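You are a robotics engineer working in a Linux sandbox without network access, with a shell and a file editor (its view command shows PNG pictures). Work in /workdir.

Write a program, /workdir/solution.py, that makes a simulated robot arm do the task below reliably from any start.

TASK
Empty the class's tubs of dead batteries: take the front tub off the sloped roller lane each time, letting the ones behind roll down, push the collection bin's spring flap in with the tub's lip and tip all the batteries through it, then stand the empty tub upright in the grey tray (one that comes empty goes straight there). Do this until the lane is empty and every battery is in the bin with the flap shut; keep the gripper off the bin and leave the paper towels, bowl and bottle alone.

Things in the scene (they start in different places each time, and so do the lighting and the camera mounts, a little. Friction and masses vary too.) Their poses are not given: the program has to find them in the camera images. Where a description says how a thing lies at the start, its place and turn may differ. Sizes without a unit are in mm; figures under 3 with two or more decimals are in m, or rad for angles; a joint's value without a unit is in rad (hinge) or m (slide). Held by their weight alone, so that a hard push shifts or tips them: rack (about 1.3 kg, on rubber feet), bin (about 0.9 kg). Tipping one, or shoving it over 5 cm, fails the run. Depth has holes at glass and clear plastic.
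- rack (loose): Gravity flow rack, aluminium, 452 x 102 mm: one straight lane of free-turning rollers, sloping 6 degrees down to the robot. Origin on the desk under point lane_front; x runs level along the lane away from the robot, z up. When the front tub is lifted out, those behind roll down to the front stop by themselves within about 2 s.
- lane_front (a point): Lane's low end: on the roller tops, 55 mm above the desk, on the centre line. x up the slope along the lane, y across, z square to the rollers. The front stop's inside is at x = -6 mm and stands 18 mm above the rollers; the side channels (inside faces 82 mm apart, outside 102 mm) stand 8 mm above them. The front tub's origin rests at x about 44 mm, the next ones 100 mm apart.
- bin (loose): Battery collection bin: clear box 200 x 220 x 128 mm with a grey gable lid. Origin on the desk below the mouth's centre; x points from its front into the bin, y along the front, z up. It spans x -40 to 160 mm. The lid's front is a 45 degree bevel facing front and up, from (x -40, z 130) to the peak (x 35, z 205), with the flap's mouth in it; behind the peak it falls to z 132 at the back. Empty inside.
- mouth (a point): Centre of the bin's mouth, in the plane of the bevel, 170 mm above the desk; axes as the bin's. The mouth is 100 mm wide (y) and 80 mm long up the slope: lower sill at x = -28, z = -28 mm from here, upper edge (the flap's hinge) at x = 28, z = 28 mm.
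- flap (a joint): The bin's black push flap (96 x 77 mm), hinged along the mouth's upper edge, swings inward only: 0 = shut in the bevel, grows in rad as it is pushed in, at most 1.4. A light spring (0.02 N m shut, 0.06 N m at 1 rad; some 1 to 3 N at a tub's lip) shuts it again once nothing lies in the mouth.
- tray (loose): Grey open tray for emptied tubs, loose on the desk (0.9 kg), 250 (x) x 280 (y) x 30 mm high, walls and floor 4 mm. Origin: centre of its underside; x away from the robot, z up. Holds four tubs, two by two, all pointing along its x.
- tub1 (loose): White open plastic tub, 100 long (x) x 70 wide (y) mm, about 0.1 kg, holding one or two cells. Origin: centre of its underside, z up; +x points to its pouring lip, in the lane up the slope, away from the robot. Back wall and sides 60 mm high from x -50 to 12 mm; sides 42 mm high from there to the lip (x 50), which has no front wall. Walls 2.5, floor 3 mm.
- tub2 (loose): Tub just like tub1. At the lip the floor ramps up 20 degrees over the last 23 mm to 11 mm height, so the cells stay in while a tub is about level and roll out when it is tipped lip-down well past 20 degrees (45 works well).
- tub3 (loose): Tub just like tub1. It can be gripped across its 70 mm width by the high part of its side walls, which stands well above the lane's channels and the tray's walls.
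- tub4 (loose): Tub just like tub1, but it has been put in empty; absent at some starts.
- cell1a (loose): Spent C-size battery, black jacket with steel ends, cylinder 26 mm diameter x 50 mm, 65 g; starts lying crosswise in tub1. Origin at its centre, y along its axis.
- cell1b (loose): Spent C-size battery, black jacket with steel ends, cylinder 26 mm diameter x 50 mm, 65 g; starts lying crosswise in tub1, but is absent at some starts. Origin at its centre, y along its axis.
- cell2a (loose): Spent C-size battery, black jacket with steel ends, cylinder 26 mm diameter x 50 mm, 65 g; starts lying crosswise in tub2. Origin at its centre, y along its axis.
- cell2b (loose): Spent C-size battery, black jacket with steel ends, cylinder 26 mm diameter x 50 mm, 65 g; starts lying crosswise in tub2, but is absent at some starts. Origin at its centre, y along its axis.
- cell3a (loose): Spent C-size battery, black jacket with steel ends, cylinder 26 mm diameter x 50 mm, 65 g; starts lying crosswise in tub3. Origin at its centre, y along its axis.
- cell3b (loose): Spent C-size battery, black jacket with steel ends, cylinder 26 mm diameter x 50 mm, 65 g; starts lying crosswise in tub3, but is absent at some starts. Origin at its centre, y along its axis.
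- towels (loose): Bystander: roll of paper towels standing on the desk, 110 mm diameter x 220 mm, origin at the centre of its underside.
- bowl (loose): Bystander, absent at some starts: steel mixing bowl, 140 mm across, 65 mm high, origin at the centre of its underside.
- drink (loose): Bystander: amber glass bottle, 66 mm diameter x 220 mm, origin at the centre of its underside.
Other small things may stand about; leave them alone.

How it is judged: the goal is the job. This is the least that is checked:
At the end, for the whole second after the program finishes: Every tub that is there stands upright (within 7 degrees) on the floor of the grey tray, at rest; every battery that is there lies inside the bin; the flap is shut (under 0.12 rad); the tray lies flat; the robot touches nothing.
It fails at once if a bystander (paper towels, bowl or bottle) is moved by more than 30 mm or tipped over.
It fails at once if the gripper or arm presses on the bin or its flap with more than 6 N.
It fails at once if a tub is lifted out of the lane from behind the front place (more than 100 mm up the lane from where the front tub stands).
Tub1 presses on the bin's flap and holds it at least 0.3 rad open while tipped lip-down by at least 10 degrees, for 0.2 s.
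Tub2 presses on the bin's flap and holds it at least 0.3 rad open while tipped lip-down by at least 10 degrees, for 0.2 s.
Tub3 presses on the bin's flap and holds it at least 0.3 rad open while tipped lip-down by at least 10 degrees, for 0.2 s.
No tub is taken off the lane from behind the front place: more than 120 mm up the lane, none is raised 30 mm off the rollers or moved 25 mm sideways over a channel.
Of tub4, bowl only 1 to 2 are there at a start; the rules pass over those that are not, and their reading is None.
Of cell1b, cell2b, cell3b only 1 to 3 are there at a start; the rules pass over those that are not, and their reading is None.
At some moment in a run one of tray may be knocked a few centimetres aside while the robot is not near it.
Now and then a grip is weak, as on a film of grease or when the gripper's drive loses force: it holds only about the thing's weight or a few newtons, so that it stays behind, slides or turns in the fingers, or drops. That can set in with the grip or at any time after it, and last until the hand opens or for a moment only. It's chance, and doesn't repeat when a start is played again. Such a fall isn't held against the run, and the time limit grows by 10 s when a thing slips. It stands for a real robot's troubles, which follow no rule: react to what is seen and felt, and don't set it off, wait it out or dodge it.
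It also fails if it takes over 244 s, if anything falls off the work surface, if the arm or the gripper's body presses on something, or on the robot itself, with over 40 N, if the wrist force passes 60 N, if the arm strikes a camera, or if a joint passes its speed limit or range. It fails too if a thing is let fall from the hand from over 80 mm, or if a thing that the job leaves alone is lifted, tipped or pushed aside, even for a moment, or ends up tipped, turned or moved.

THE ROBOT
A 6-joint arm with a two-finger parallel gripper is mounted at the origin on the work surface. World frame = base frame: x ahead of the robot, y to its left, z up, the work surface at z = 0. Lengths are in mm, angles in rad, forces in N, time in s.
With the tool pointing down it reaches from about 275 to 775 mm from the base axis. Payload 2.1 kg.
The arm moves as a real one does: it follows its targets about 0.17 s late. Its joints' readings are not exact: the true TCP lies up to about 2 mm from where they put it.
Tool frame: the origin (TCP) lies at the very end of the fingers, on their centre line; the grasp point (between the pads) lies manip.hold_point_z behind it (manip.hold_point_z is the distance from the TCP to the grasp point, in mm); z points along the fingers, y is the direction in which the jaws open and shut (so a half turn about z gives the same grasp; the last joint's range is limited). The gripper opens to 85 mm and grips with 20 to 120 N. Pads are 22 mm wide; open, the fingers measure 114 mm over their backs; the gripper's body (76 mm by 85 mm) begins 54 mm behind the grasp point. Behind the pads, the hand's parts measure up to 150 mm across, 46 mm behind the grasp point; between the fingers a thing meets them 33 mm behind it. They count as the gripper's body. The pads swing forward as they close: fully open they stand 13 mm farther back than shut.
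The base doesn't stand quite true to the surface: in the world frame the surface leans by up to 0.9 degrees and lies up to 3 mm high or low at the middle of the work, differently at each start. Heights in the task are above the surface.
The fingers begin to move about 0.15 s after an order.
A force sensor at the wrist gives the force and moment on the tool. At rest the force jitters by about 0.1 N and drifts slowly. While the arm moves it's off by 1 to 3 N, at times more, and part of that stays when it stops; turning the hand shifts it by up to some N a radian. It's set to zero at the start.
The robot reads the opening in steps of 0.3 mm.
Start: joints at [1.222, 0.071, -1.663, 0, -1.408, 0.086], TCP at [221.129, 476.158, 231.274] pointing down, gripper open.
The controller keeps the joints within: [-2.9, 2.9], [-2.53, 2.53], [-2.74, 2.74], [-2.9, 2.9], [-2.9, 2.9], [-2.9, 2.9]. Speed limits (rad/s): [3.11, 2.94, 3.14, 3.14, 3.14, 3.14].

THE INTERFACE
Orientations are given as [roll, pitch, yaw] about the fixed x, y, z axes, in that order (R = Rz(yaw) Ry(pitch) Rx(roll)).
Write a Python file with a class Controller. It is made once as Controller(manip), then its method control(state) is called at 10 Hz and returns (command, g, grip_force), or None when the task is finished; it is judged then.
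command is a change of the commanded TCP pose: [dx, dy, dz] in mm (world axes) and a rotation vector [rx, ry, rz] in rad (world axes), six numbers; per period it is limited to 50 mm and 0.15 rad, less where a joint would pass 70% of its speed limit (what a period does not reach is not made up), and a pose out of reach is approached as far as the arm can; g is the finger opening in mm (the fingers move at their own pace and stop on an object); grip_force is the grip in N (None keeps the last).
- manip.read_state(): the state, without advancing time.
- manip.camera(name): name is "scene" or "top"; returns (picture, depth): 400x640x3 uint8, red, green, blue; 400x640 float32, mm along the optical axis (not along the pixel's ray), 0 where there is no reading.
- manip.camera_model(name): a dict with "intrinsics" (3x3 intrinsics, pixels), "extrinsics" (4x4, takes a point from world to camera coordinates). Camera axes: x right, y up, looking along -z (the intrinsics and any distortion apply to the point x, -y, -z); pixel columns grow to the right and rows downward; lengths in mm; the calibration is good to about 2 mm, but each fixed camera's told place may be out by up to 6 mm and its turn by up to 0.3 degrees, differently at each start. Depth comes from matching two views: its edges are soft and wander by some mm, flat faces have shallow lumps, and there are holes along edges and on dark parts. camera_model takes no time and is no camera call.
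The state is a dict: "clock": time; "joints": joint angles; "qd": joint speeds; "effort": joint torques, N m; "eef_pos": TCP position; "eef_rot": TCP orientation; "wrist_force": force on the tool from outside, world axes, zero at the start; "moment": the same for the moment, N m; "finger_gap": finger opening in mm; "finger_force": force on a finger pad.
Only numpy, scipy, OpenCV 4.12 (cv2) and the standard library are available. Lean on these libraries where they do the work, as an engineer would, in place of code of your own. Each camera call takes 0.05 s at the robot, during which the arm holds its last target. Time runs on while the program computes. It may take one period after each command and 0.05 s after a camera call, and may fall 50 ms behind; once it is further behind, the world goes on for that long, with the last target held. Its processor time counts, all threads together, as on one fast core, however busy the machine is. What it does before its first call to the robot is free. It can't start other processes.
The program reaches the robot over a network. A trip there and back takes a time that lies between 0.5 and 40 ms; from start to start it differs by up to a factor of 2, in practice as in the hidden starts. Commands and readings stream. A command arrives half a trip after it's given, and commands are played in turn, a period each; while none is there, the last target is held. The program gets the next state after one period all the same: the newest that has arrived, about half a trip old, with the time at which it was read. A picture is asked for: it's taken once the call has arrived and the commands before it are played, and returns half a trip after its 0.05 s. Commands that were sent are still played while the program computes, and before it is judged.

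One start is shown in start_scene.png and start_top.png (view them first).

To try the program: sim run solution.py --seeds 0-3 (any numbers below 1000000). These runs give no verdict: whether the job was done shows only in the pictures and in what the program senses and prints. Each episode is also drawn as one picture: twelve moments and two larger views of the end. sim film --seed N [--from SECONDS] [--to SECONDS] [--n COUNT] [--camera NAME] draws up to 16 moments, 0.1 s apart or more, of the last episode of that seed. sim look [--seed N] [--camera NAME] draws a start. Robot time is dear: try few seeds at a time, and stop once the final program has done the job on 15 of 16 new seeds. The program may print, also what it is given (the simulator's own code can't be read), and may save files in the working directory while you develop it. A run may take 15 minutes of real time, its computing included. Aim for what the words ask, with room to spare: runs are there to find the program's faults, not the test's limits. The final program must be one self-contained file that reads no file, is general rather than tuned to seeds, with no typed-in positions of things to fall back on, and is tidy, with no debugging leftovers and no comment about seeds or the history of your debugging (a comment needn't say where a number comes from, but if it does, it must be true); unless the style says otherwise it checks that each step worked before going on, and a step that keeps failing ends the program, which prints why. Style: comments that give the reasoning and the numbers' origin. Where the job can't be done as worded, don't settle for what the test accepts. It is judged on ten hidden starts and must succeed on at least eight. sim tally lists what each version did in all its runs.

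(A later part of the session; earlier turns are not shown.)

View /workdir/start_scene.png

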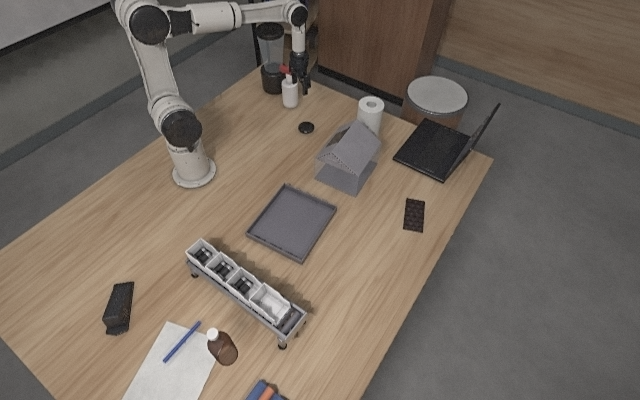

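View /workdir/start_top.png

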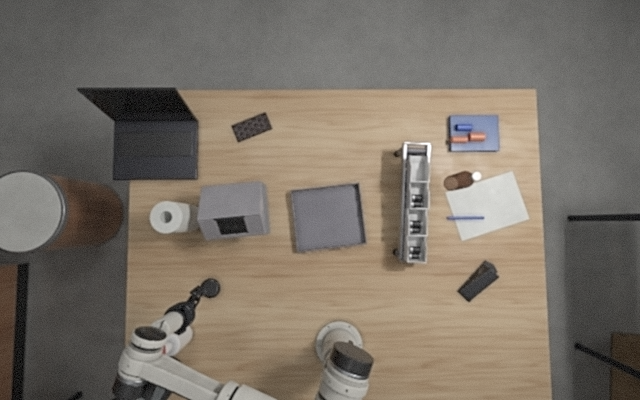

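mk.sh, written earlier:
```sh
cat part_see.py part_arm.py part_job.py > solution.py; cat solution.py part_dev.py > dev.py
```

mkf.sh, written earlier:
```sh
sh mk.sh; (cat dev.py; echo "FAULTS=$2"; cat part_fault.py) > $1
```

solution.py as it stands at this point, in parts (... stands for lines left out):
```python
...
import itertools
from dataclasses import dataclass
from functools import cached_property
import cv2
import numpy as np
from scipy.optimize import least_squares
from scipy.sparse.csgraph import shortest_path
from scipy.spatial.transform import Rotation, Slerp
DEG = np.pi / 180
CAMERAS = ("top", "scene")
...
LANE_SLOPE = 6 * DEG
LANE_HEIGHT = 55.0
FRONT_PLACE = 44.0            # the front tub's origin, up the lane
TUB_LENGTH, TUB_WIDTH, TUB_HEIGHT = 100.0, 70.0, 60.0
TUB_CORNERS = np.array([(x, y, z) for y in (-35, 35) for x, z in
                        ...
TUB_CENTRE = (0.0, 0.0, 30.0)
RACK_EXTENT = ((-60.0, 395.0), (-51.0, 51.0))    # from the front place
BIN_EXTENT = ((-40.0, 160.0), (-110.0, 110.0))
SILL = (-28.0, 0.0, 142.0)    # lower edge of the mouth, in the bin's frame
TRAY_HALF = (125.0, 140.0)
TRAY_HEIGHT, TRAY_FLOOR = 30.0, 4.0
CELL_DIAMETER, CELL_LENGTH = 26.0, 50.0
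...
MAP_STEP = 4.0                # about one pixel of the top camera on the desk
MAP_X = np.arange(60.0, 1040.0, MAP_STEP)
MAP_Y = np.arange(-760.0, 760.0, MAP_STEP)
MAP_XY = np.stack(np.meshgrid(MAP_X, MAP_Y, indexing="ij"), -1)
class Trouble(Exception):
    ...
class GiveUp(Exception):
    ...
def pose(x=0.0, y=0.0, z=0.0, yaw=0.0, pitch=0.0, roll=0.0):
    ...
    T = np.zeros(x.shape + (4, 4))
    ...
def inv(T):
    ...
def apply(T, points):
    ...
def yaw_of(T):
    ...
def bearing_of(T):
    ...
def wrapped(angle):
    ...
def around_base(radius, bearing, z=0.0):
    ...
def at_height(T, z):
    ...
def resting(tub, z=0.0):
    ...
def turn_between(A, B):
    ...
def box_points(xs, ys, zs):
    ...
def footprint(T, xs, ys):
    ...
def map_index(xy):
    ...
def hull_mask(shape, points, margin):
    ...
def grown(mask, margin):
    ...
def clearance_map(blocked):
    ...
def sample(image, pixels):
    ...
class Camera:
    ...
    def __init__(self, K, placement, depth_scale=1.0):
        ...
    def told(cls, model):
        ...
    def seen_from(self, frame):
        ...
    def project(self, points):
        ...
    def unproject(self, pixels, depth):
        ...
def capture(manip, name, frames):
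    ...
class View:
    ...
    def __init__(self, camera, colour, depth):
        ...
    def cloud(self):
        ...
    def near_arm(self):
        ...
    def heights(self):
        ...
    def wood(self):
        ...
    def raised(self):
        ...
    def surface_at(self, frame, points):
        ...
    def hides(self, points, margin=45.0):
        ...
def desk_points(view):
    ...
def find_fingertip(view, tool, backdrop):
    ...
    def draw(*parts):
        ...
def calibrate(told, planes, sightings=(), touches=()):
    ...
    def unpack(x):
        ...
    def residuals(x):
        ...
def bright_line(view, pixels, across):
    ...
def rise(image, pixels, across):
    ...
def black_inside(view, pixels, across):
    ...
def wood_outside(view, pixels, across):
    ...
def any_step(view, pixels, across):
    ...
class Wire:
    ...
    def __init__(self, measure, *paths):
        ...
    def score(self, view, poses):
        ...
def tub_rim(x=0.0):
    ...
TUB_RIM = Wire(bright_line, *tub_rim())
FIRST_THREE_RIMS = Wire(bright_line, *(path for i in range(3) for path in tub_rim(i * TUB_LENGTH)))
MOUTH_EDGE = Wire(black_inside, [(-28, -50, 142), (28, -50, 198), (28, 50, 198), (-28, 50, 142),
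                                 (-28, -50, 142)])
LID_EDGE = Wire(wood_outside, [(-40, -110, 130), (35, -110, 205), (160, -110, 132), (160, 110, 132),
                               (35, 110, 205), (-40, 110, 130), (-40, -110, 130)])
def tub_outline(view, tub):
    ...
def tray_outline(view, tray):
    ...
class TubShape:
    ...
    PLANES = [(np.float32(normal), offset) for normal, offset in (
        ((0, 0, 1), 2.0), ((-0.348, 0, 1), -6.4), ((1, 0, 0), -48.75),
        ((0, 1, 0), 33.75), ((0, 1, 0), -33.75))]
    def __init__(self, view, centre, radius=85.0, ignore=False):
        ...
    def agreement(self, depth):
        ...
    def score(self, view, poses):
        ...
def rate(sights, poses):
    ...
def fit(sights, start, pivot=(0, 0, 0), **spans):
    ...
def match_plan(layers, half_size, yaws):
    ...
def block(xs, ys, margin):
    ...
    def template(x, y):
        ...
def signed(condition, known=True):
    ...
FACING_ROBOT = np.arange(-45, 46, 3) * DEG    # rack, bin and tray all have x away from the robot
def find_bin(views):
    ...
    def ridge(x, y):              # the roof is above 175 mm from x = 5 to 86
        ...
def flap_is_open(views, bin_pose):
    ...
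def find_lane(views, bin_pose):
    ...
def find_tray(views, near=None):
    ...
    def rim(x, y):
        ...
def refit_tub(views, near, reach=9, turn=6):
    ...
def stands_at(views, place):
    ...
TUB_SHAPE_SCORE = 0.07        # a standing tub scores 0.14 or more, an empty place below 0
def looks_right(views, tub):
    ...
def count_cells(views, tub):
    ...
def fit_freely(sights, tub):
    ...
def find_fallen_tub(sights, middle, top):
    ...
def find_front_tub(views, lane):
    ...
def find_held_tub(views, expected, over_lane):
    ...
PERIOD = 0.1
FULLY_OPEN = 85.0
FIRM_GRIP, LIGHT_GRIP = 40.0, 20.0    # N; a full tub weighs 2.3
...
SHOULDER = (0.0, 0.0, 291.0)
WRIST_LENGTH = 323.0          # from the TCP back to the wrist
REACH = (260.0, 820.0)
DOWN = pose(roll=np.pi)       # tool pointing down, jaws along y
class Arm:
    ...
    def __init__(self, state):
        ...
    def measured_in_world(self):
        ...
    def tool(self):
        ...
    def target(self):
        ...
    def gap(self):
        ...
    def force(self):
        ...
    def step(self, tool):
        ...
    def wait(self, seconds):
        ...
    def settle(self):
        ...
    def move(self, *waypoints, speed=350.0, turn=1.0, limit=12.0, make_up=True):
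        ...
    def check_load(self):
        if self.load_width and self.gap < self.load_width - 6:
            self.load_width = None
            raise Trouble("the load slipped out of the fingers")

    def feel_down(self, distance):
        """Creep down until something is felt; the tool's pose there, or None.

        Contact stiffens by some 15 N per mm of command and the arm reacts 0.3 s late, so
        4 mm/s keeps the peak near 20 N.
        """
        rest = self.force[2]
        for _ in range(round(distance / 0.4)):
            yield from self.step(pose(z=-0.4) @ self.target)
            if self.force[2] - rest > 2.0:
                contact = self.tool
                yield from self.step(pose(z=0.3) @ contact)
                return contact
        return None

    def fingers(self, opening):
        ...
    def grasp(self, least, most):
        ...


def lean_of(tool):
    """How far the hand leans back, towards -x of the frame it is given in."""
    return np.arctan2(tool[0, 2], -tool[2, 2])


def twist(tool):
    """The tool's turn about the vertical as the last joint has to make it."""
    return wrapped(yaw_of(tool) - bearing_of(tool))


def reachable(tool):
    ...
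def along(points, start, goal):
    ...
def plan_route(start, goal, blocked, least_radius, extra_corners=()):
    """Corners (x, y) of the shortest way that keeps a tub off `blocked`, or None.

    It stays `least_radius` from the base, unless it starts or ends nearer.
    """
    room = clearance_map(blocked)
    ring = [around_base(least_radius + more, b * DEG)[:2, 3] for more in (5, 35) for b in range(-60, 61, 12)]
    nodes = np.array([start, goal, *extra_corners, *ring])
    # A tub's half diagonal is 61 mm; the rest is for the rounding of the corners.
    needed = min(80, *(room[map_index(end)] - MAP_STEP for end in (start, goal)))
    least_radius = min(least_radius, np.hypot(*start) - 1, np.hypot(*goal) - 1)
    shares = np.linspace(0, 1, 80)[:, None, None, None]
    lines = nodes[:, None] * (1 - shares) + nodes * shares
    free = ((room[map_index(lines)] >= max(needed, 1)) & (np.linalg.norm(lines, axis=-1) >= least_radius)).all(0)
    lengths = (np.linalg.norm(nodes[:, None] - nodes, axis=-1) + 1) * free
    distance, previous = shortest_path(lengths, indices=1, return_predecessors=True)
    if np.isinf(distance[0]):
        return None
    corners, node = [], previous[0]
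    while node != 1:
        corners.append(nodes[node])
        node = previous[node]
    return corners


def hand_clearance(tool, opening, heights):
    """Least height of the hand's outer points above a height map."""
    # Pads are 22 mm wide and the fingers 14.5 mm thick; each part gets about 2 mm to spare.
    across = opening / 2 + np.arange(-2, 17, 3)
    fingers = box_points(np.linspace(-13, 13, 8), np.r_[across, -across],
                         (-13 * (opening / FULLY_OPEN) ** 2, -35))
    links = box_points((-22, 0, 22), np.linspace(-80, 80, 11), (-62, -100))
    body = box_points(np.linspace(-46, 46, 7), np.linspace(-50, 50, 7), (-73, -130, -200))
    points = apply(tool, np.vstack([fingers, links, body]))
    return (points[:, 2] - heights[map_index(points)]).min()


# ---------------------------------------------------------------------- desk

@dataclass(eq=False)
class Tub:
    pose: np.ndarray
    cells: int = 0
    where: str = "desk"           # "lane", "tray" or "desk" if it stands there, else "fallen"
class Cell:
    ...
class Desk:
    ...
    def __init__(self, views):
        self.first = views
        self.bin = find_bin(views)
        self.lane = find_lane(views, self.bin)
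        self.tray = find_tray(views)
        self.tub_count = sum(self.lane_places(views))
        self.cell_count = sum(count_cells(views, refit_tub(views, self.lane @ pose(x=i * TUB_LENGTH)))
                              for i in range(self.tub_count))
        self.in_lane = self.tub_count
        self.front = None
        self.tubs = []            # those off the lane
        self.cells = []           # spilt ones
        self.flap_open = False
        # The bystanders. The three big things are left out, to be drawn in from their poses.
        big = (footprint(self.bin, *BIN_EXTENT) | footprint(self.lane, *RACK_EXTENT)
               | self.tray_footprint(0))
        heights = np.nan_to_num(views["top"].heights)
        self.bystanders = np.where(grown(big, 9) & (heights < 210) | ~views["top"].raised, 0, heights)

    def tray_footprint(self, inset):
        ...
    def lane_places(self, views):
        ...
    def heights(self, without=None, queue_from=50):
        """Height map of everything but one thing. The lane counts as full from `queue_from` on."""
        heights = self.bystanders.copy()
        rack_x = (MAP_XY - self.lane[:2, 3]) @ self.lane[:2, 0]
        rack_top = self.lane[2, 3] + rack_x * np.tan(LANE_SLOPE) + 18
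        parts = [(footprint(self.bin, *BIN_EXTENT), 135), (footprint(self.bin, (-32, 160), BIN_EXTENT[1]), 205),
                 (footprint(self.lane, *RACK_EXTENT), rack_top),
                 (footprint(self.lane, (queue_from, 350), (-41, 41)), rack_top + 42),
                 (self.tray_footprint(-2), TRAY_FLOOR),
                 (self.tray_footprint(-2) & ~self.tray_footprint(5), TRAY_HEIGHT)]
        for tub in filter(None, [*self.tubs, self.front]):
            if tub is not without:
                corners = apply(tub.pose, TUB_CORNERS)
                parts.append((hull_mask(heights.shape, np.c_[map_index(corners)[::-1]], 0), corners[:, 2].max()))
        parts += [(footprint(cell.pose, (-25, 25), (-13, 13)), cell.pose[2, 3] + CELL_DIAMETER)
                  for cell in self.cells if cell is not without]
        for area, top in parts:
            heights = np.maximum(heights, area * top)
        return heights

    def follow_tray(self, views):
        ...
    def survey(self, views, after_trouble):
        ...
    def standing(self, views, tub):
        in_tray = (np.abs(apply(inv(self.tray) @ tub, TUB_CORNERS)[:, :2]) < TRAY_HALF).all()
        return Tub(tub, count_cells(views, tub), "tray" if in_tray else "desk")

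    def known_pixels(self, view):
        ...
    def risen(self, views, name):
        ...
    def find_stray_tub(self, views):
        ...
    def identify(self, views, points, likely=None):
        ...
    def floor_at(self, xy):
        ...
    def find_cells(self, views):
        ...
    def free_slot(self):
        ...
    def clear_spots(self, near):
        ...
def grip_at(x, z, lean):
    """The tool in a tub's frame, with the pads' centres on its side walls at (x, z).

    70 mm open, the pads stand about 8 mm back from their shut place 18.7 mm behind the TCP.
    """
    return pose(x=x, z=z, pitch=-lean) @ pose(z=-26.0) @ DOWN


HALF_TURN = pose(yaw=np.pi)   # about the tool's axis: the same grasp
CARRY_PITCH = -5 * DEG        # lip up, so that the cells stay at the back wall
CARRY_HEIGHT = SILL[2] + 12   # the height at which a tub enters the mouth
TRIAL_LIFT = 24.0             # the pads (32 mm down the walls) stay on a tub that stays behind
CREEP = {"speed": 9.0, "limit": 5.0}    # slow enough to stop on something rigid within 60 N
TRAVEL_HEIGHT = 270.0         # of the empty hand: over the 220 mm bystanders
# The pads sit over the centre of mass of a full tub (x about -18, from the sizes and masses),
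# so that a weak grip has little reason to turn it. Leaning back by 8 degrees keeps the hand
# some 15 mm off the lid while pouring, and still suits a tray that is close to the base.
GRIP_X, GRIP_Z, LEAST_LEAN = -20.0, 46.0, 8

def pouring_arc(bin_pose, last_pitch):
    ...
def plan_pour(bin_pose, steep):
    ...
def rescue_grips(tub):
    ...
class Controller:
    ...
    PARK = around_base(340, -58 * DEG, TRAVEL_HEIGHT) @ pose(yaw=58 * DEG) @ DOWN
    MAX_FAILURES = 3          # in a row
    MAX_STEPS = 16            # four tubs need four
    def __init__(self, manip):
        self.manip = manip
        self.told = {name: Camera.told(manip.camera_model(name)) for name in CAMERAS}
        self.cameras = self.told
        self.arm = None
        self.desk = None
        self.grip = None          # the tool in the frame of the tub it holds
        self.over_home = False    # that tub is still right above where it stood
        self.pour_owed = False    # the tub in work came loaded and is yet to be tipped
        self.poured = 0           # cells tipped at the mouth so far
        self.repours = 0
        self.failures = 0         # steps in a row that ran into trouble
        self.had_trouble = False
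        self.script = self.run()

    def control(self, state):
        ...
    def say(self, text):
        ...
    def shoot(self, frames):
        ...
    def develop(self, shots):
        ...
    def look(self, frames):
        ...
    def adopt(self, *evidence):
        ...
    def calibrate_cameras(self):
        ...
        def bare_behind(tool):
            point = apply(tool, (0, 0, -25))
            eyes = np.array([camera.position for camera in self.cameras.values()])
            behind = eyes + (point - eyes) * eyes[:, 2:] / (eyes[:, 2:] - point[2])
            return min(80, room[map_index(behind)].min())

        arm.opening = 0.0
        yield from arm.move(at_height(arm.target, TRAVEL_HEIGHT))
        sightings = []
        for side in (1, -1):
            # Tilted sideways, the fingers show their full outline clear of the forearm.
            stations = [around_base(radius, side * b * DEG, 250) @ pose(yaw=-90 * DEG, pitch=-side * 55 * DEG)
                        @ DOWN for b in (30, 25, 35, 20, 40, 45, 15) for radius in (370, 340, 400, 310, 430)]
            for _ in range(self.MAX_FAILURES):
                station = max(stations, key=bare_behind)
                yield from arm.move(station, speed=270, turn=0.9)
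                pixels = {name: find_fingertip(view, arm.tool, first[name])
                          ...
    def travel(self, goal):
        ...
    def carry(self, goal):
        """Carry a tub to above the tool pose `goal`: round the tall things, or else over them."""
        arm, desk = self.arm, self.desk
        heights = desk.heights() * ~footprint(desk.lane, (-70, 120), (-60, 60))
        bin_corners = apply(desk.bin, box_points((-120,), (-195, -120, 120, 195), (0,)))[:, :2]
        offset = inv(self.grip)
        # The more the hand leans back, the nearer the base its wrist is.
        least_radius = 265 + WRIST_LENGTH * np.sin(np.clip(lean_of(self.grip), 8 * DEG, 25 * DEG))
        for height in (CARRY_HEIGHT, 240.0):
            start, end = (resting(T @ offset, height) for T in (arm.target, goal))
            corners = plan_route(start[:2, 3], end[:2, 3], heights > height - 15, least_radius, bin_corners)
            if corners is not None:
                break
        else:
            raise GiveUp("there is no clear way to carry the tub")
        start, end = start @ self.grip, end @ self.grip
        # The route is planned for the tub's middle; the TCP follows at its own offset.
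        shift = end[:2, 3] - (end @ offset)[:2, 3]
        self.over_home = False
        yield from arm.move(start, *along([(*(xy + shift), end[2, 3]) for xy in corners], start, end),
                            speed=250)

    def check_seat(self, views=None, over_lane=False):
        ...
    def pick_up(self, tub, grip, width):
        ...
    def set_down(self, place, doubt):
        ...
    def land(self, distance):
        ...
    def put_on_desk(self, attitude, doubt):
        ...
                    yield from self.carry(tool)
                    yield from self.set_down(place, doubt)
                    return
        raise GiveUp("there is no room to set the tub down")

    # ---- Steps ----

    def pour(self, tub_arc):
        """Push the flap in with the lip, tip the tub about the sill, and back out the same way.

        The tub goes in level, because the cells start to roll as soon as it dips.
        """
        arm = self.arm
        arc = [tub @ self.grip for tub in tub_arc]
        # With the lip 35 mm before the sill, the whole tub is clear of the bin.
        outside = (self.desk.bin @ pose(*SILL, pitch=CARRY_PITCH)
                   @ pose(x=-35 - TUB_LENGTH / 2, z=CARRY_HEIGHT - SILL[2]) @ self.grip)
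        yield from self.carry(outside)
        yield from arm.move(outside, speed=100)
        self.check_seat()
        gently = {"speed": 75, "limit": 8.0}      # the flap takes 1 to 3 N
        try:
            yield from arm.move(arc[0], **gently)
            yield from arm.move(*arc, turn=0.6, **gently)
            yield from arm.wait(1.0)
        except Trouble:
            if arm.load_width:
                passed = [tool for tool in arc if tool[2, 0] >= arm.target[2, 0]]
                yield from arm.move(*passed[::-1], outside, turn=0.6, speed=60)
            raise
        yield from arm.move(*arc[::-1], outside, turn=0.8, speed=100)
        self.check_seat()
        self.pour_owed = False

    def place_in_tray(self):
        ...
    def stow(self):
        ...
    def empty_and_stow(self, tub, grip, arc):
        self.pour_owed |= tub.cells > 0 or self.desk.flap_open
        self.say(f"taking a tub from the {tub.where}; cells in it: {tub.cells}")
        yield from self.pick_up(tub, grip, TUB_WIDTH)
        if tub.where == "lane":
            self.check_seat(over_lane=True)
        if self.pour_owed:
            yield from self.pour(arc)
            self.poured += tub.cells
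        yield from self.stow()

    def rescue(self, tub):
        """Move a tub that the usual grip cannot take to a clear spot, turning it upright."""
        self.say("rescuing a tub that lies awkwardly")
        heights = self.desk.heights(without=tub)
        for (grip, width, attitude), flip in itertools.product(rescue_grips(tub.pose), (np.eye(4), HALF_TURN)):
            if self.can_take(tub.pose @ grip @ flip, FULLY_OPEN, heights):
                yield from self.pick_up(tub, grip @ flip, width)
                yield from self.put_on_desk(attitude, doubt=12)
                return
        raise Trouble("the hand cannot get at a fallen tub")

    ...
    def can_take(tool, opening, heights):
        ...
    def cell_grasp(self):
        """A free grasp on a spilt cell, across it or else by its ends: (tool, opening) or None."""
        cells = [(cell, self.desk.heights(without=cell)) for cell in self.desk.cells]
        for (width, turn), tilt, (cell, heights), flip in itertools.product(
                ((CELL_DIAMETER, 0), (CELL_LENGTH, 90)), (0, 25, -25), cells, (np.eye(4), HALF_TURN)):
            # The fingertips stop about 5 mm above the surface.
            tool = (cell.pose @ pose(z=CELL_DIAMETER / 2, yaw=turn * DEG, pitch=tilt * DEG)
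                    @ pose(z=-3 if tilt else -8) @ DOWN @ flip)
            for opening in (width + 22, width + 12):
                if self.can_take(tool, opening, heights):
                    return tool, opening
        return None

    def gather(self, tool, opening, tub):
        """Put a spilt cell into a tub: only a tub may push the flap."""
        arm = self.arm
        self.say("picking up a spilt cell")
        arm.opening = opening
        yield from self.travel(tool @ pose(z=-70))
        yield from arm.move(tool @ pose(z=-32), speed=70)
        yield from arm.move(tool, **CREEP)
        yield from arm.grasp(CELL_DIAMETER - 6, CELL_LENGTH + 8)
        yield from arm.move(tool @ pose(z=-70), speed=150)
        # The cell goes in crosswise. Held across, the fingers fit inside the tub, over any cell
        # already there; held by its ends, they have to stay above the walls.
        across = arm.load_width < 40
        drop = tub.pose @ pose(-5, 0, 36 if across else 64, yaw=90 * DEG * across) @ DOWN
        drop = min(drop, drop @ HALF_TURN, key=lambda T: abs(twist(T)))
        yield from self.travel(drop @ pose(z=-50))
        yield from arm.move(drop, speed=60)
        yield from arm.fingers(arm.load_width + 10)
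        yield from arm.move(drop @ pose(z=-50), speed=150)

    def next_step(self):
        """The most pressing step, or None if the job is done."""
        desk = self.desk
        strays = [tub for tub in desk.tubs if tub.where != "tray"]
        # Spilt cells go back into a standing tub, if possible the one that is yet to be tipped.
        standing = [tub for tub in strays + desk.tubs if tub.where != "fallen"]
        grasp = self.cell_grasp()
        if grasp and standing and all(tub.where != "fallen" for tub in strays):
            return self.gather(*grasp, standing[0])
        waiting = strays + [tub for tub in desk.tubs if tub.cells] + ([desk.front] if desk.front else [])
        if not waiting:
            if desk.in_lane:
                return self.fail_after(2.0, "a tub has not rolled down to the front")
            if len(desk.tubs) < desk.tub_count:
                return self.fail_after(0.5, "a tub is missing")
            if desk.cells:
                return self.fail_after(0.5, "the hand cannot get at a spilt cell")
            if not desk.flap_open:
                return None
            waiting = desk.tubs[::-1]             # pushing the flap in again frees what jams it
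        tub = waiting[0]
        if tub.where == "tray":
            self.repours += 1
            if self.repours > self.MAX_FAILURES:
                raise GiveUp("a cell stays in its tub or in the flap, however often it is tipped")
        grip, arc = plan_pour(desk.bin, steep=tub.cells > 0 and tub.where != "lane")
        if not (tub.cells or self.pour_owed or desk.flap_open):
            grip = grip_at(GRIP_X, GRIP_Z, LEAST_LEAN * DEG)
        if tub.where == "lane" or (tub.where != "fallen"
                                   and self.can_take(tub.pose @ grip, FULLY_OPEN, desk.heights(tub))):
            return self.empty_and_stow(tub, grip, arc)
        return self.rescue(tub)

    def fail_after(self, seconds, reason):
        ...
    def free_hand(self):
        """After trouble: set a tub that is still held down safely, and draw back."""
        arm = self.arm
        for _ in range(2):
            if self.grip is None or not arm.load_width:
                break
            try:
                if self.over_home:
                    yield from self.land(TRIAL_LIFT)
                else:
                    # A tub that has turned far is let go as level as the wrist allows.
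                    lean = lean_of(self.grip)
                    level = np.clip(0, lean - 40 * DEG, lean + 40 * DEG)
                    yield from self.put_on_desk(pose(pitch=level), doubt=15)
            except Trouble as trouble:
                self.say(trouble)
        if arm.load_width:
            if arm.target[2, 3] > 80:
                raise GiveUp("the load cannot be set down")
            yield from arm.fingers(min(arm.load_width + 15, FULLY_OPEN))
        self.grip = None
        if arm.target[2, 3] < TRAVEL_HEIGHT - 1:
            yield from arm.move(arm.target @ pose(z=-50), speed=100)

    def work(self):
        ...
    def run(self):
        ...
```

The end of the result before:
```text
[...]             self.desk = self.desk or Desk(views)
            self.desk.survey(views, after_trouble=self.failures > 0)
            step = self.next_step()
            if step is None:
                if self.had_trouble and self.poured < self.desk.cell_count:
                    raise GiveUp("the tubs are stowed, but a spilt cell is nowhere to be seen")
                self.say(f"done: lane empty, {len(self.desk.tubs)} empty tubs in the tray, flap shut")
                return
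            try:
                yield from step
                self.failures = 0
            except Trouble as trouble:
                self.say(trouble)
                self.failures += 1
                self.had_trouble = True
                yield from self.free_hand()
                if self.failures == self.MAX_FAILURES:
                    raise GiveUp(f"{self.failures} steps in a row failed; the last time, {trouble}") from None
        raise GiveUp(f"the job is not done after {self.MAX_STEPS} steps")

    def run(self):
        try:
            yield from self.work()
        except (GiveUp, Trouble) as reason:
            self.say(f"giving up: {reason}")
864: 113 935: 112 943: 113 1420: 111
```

```bash
cd /workdir; python3 - <<'E'
import pickle,numpy as np
for r in (7,12,14,15,16,17,19,20):
  log=pickle.load(open(f'rec/{r}/log.pk','rb'))
  qd=np.array([abs(l['qd'])/[3.11,2.94,3.14,3.14,3.14,3.14] for l in log])
  print(r,[(round(float(log[i]['clock']),1),int(qd[i].argmax()),log[i]['eef_pos'].round().astype(int).tolist()) for i in np.where(qd.max(1)>.66)[0][::2]])
E
```

```text
7 []
12 []
14 []
15 [(6.5, 0, [263, -16, 246]), (6.7, 0, [260, -44, 246])]
16 [(6.5, 0, [251, -21, 239]), (6.7, 0, [248, -48, 237]), (6.9, 0, [245, -74, 237]), (98.7, 5, [326, 368, 126]), (98.9, 5, [326, 366, 116])]
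17 [(6.7, 0, [275, -25, 249]), (6.9, 0, [275, -57, 249])]
19 []
20 [(42.9, 5, [456, -52, 164]), (43.1, 5, [443, -49, 168])]
```

```bash
cd /workdir; python3 - <<'E'
def rep(s,a,b):
    assert s.count(a)==1,(a,s.count(a)); return s.replace(a,b)
s=open('part_job.py').read()
s=rep(s,'''    where: str = "desk"           # "lane", "tray" or "desk" if it stands there, else "fallen"''','''    # "lane": at the front place. "tray": in one of the tray's four places.
    # "desk": standing anywhere else. "fallen": not standing.
    where: str = "desk"''')
s=rep(s,'''        in_tray = (np.abs(apply(inv(self.tray) @ tub, TUB_CORNERS)[:, :2]) < TRAY_HALF).all()
        return Tub(tub, count_cells(views, tub), "tray" if in_tray else "desk")''','''        local = inv(self.tray) @ tub
        inside = (np.abs(apply(local, TUB_CORNERS)[:, :2]) < np.add(TRAY_HALF, 2)).all()
        # One that lies askew or astride two places would leave no room for the others.
        in_line = abs(yaw_of(local)) < 15 * DEG and abs(local[0, 3]) > 42 and abs(local[1, 3]) > 36
        return Tub(tub, count_cells(views, tub), "tray" if inside and in_line else "desk")''')
s=rep(s,'''        parts = [(footprint(self.bin, *BIN_EXTENT), 135), (footprint(self.bin, (-32, 160), BIN_EXTENT[1]), 205),
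''','''        # Boxes as (area, top). All the lid but its low front edge counts as high as its peak;
        # the rack counts as high as its front stop, and the queue as high as the tubs' backs.
        parts = [(footprint(self.bin, *BIN_EXTENT), 135),
                 (footprint(self.bin, (-32, 160), BIN_EXTENT[1]), 205),
''')
s=rep(s,'''                parts.append((hull_mask(heights.shape, np.c_[map_index(corners)[::-1]], 0), corners[:, 2].max()))''','''                area = hull_mask(heights.shape, np.c_[map_index(corners)[::-1]], 0)
                parts.append((area, corners[:, 2].max()))''')
s=rep(s,'''        # The bystanders. The three big things are left out, to be drawn in from their poses.
''','''        # The bystanders. Rack, bin and tray are left out together with their smeared edges,
        # to be drawn in from their poses; only the towels and the bottle are taller than those.
''')
s=rep(s,'''        for (grip, width, attitude), flip in itertools.product(rescue_grips(tub.pose), (np.eye(4), HALF_TURN)):''','''        for (grip, width, attitude), flip in itertools.product(rescue_grips(tub.pose), EITHER_WAY):''')
s=rep(s,"cells, (np.eye(4), HALF_TURN))","cells, EITHER_WAY)")
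s=rep(s,"min(drop, drop @ HALF_TURN, key=lambda T: abs(twist(T)))","min((drop @ flip for flip in EITHER_WAY), key=lambda T: abs(twist(T)))")
s=rep(s,"HALF_TURN = pose(yaw=np.pi)   # about the tool's axis: the same grasp","EITHER_WAY = (pose(), pose(yaw=np.pi))    # half a turn about the tool's axis is the same grasp")
s=rep(s,"# slow enough to stop on something rigid within 60 N","# about 3 mm of overrun if it meets something")
s=rep(s,'''            for _ in range(self.MAX_FAILURES):
                station = max(stations, key=bare_behind)
                yield from arm.move(station, speed=270, turn=0.9)
''','''            # A straight way from left to right would pass too close to the base.
            detour = [around_base(360, 0, TRAVEL_HEIGHT) @ pose(yaw=-90 * DEG) @ DOWN] if side < 0 else []
            for _ in range(self.MAX_FAILURES):
                station = max(stations, key=bare_behind)
                yield from arm.move(*detour, station, speed=270, turn=0.8)
                detour = []
''')
s=rep(s,'''    def pour(self, tub_arc):''','''    def pour(self, tub_arc, cells):''')
s=rep(s,'''            yield from arm.wait(1.0)
''','''            yield from arm.wait(1.0)
            self.poured += cells
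''')
s=rep(s,'''            yield from self.pour(arc)
            self.poured += tub.cells
''','''            yield from self.pour(arc, tub.cells)
''')
s=rep(s,'''        tub = waiting[0]
        if tub.where == "tray":''','''        return self.step_for(waiting[0])

    def step_for(self, tub):
        desk = self.desk
        if tub.where == "tray":''')
s=rep(s,"        self.repours = 0\n","        self.repours = 0          # tubs fetched back from the tray\n")
s=rep(s,"        if arm.load_width:\n            if arm.target[2, 3] > 80:","        if arm.load_width:\n            if arm.target[2, 3] > 80:             # nothing may be let fall from higher")
s=rep(s,'''        heights = desk.heights() * ~footprint(desk.lane, (-70, 120), (-60, 60))
''','''        # The lane's low end is where tubs are lifted from, and they clear it at any carrying height.
        heights = desk.heights() * ~footprint(desk.lane, (-70, 120), (-60, 60))
''')
open('part_job.py','w').write(s)
s=open('part_arm.py').read()
s=rep(s,'''    free = ((room[map_index(lines)] >= max(needed, 1)) & (np.linalg.norm(lines, axis=-1) >= least_radius)).all(0)
''','''    free = (room[map_index(lines)] >= max(needed, 1)) & (np.linalg.norm(lines, axis=-1) >= least_radius)
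''').replace("+ 1) * free\n","+ 1) * free.all(0)\n")
s=rep(s,"def twist(tool):","def twist(tool):")
s=rep(s,'''        Contact stiffens by some 15 N per mm of command and the arm reacts 0.3 s late, so
        4 mm/s keeps the peak near 20 N.''','''        Contact stiffens by some 15 N per mm of command and the arm reacts 0.3 s late, so
        4 mm/s keeps the peak at about 20 N.''')
open('part_arm.py','w').write(s)
E
sh mk.sh; python3 -m pyflakes solution.py 2>&1 | head; awk 'length>110' solution.py; sh mkf.sh fa.py "{0:('carry',.8)}"; md5sum solution.py
(sim run fa.py --seeds 13-13 > oa.txt 2>&1 &  sim run solution.py --seeds 100-102 > ob.txt 2>&1; wait); cat oa.txt ob.txt
```

```text
a4cd502efce8554c5224ca7d296e0662  solution.py
seed 13: ran (36.76 s, 5.47 s of it while the program computed)
  peaks (forces smoothed over 0.04 s; joint_speed as a share of its limit): {'wrist_N': 24.67, 'joint_speed': 0.49}
  printed:
    /workdir/rec/21
       survey 4 lane tray [438, 37, 0, 4] [] [] 
      18.7 s  taking a tub from the lane; cells in it: 2
    INJECT 26.4 [ 368. -319.  165.]
      27.2 s  the load slipped out of the fingers
       survey 3 lane tray [438, 40, 0, 3] [('fallen', 0, [359, -256, 41, 30, 95])] [[430, -195, 0, 153, 0], [397, -162, 0, -65, 0]] 
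      29.9 s  rescuing a tub that lies awkwardly
      29.9 s  the hand cannot get at a fallen tub
       survey 3 lane tray [438, 40, 0, 3] [('fallen', 0, [358, -256, 41, 30, 95])] [[427, -197, 0, 158, 0], [396, -162, 0, -71, 0]] 
      32.9 s  rescuing a tub that lies awkwardly
      32.9 s  the hand cannot get at a fallen tub
      32.9 s  giving up: 3 steps in a row failed; the last time, the hand cannot get at a fallen tub
    ratios [0.94] q3min -2.41
seed 13 drawn, picture: /workdir/pics/film_37_13.png
1 run
seed 100: ran (108.76 s, 5.15 s of it while the program computed)
  peaks (forces smoothed over 0.04 s; joint_speed as a share of its limit): {'wrist_N': 21.95, 'joint_speed': 0.49}
  printed:
      19.5 s  taking a tub from the lane; cells in it: 1
      49.6 s  taking a tub from the lane; cells in it: 2
      78.1 s  taking a tub from the lane; cells in it: 1
     106.5 s  done: lane empty, 3 empty tubs in the tray, flap shut
seed 101: ran (129.84 s, 6.22 s of it while the program computed)
  peaks (forces smoothed over 0.04 s; joint_speed as a share of its limit): {'wrist_N': 28.12, 'joint_speed': 0.5}
  printed:
      18.4 s  taking a tub from the lane; cells in it: 2
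      49.9 s  taking a tub from the lane; cells in it: 2
      79.8 s  taking a tub from the lane; cells in it: 2
     109.2 s  taking a tub from the lane; cells in it: 0
     127.5 s  done: lane empty, 4 empty tubs in the tray, flap shut
seed 102: ran (149.95 s, 8.36 s of it while the program computed)
  peaks (forces smoothed over 0.04 s; joint_speed as a share of its limit): {'wrist_N': 22.15, 'joint_speed': 0.5}
  printed:
      18.6 s  taking a tub from the lane; cells in it: 1
      50.0 s  taking a tub from the lane; cells in it: 2
      80.5 s  taking a tub from the lane; cells in it: 1
     110.4 s  taking a tub from the lane; cells in it: 0
     116.2 s  the tub has shifted in the fingers
     126.5 s  taking a tub from the lane; cells in it: 0
     146.2 s  done: lane empty, 4 empty tubs in the tray, flap shut
seed 100 drawn, picture: /workdir/pics/film_39_100.png
seed 101 drawn, picture: /workdir/pics/film_39_101.png
seed 102 drawn, picture: /workdir/pics/film_39_102.png
3 run
```

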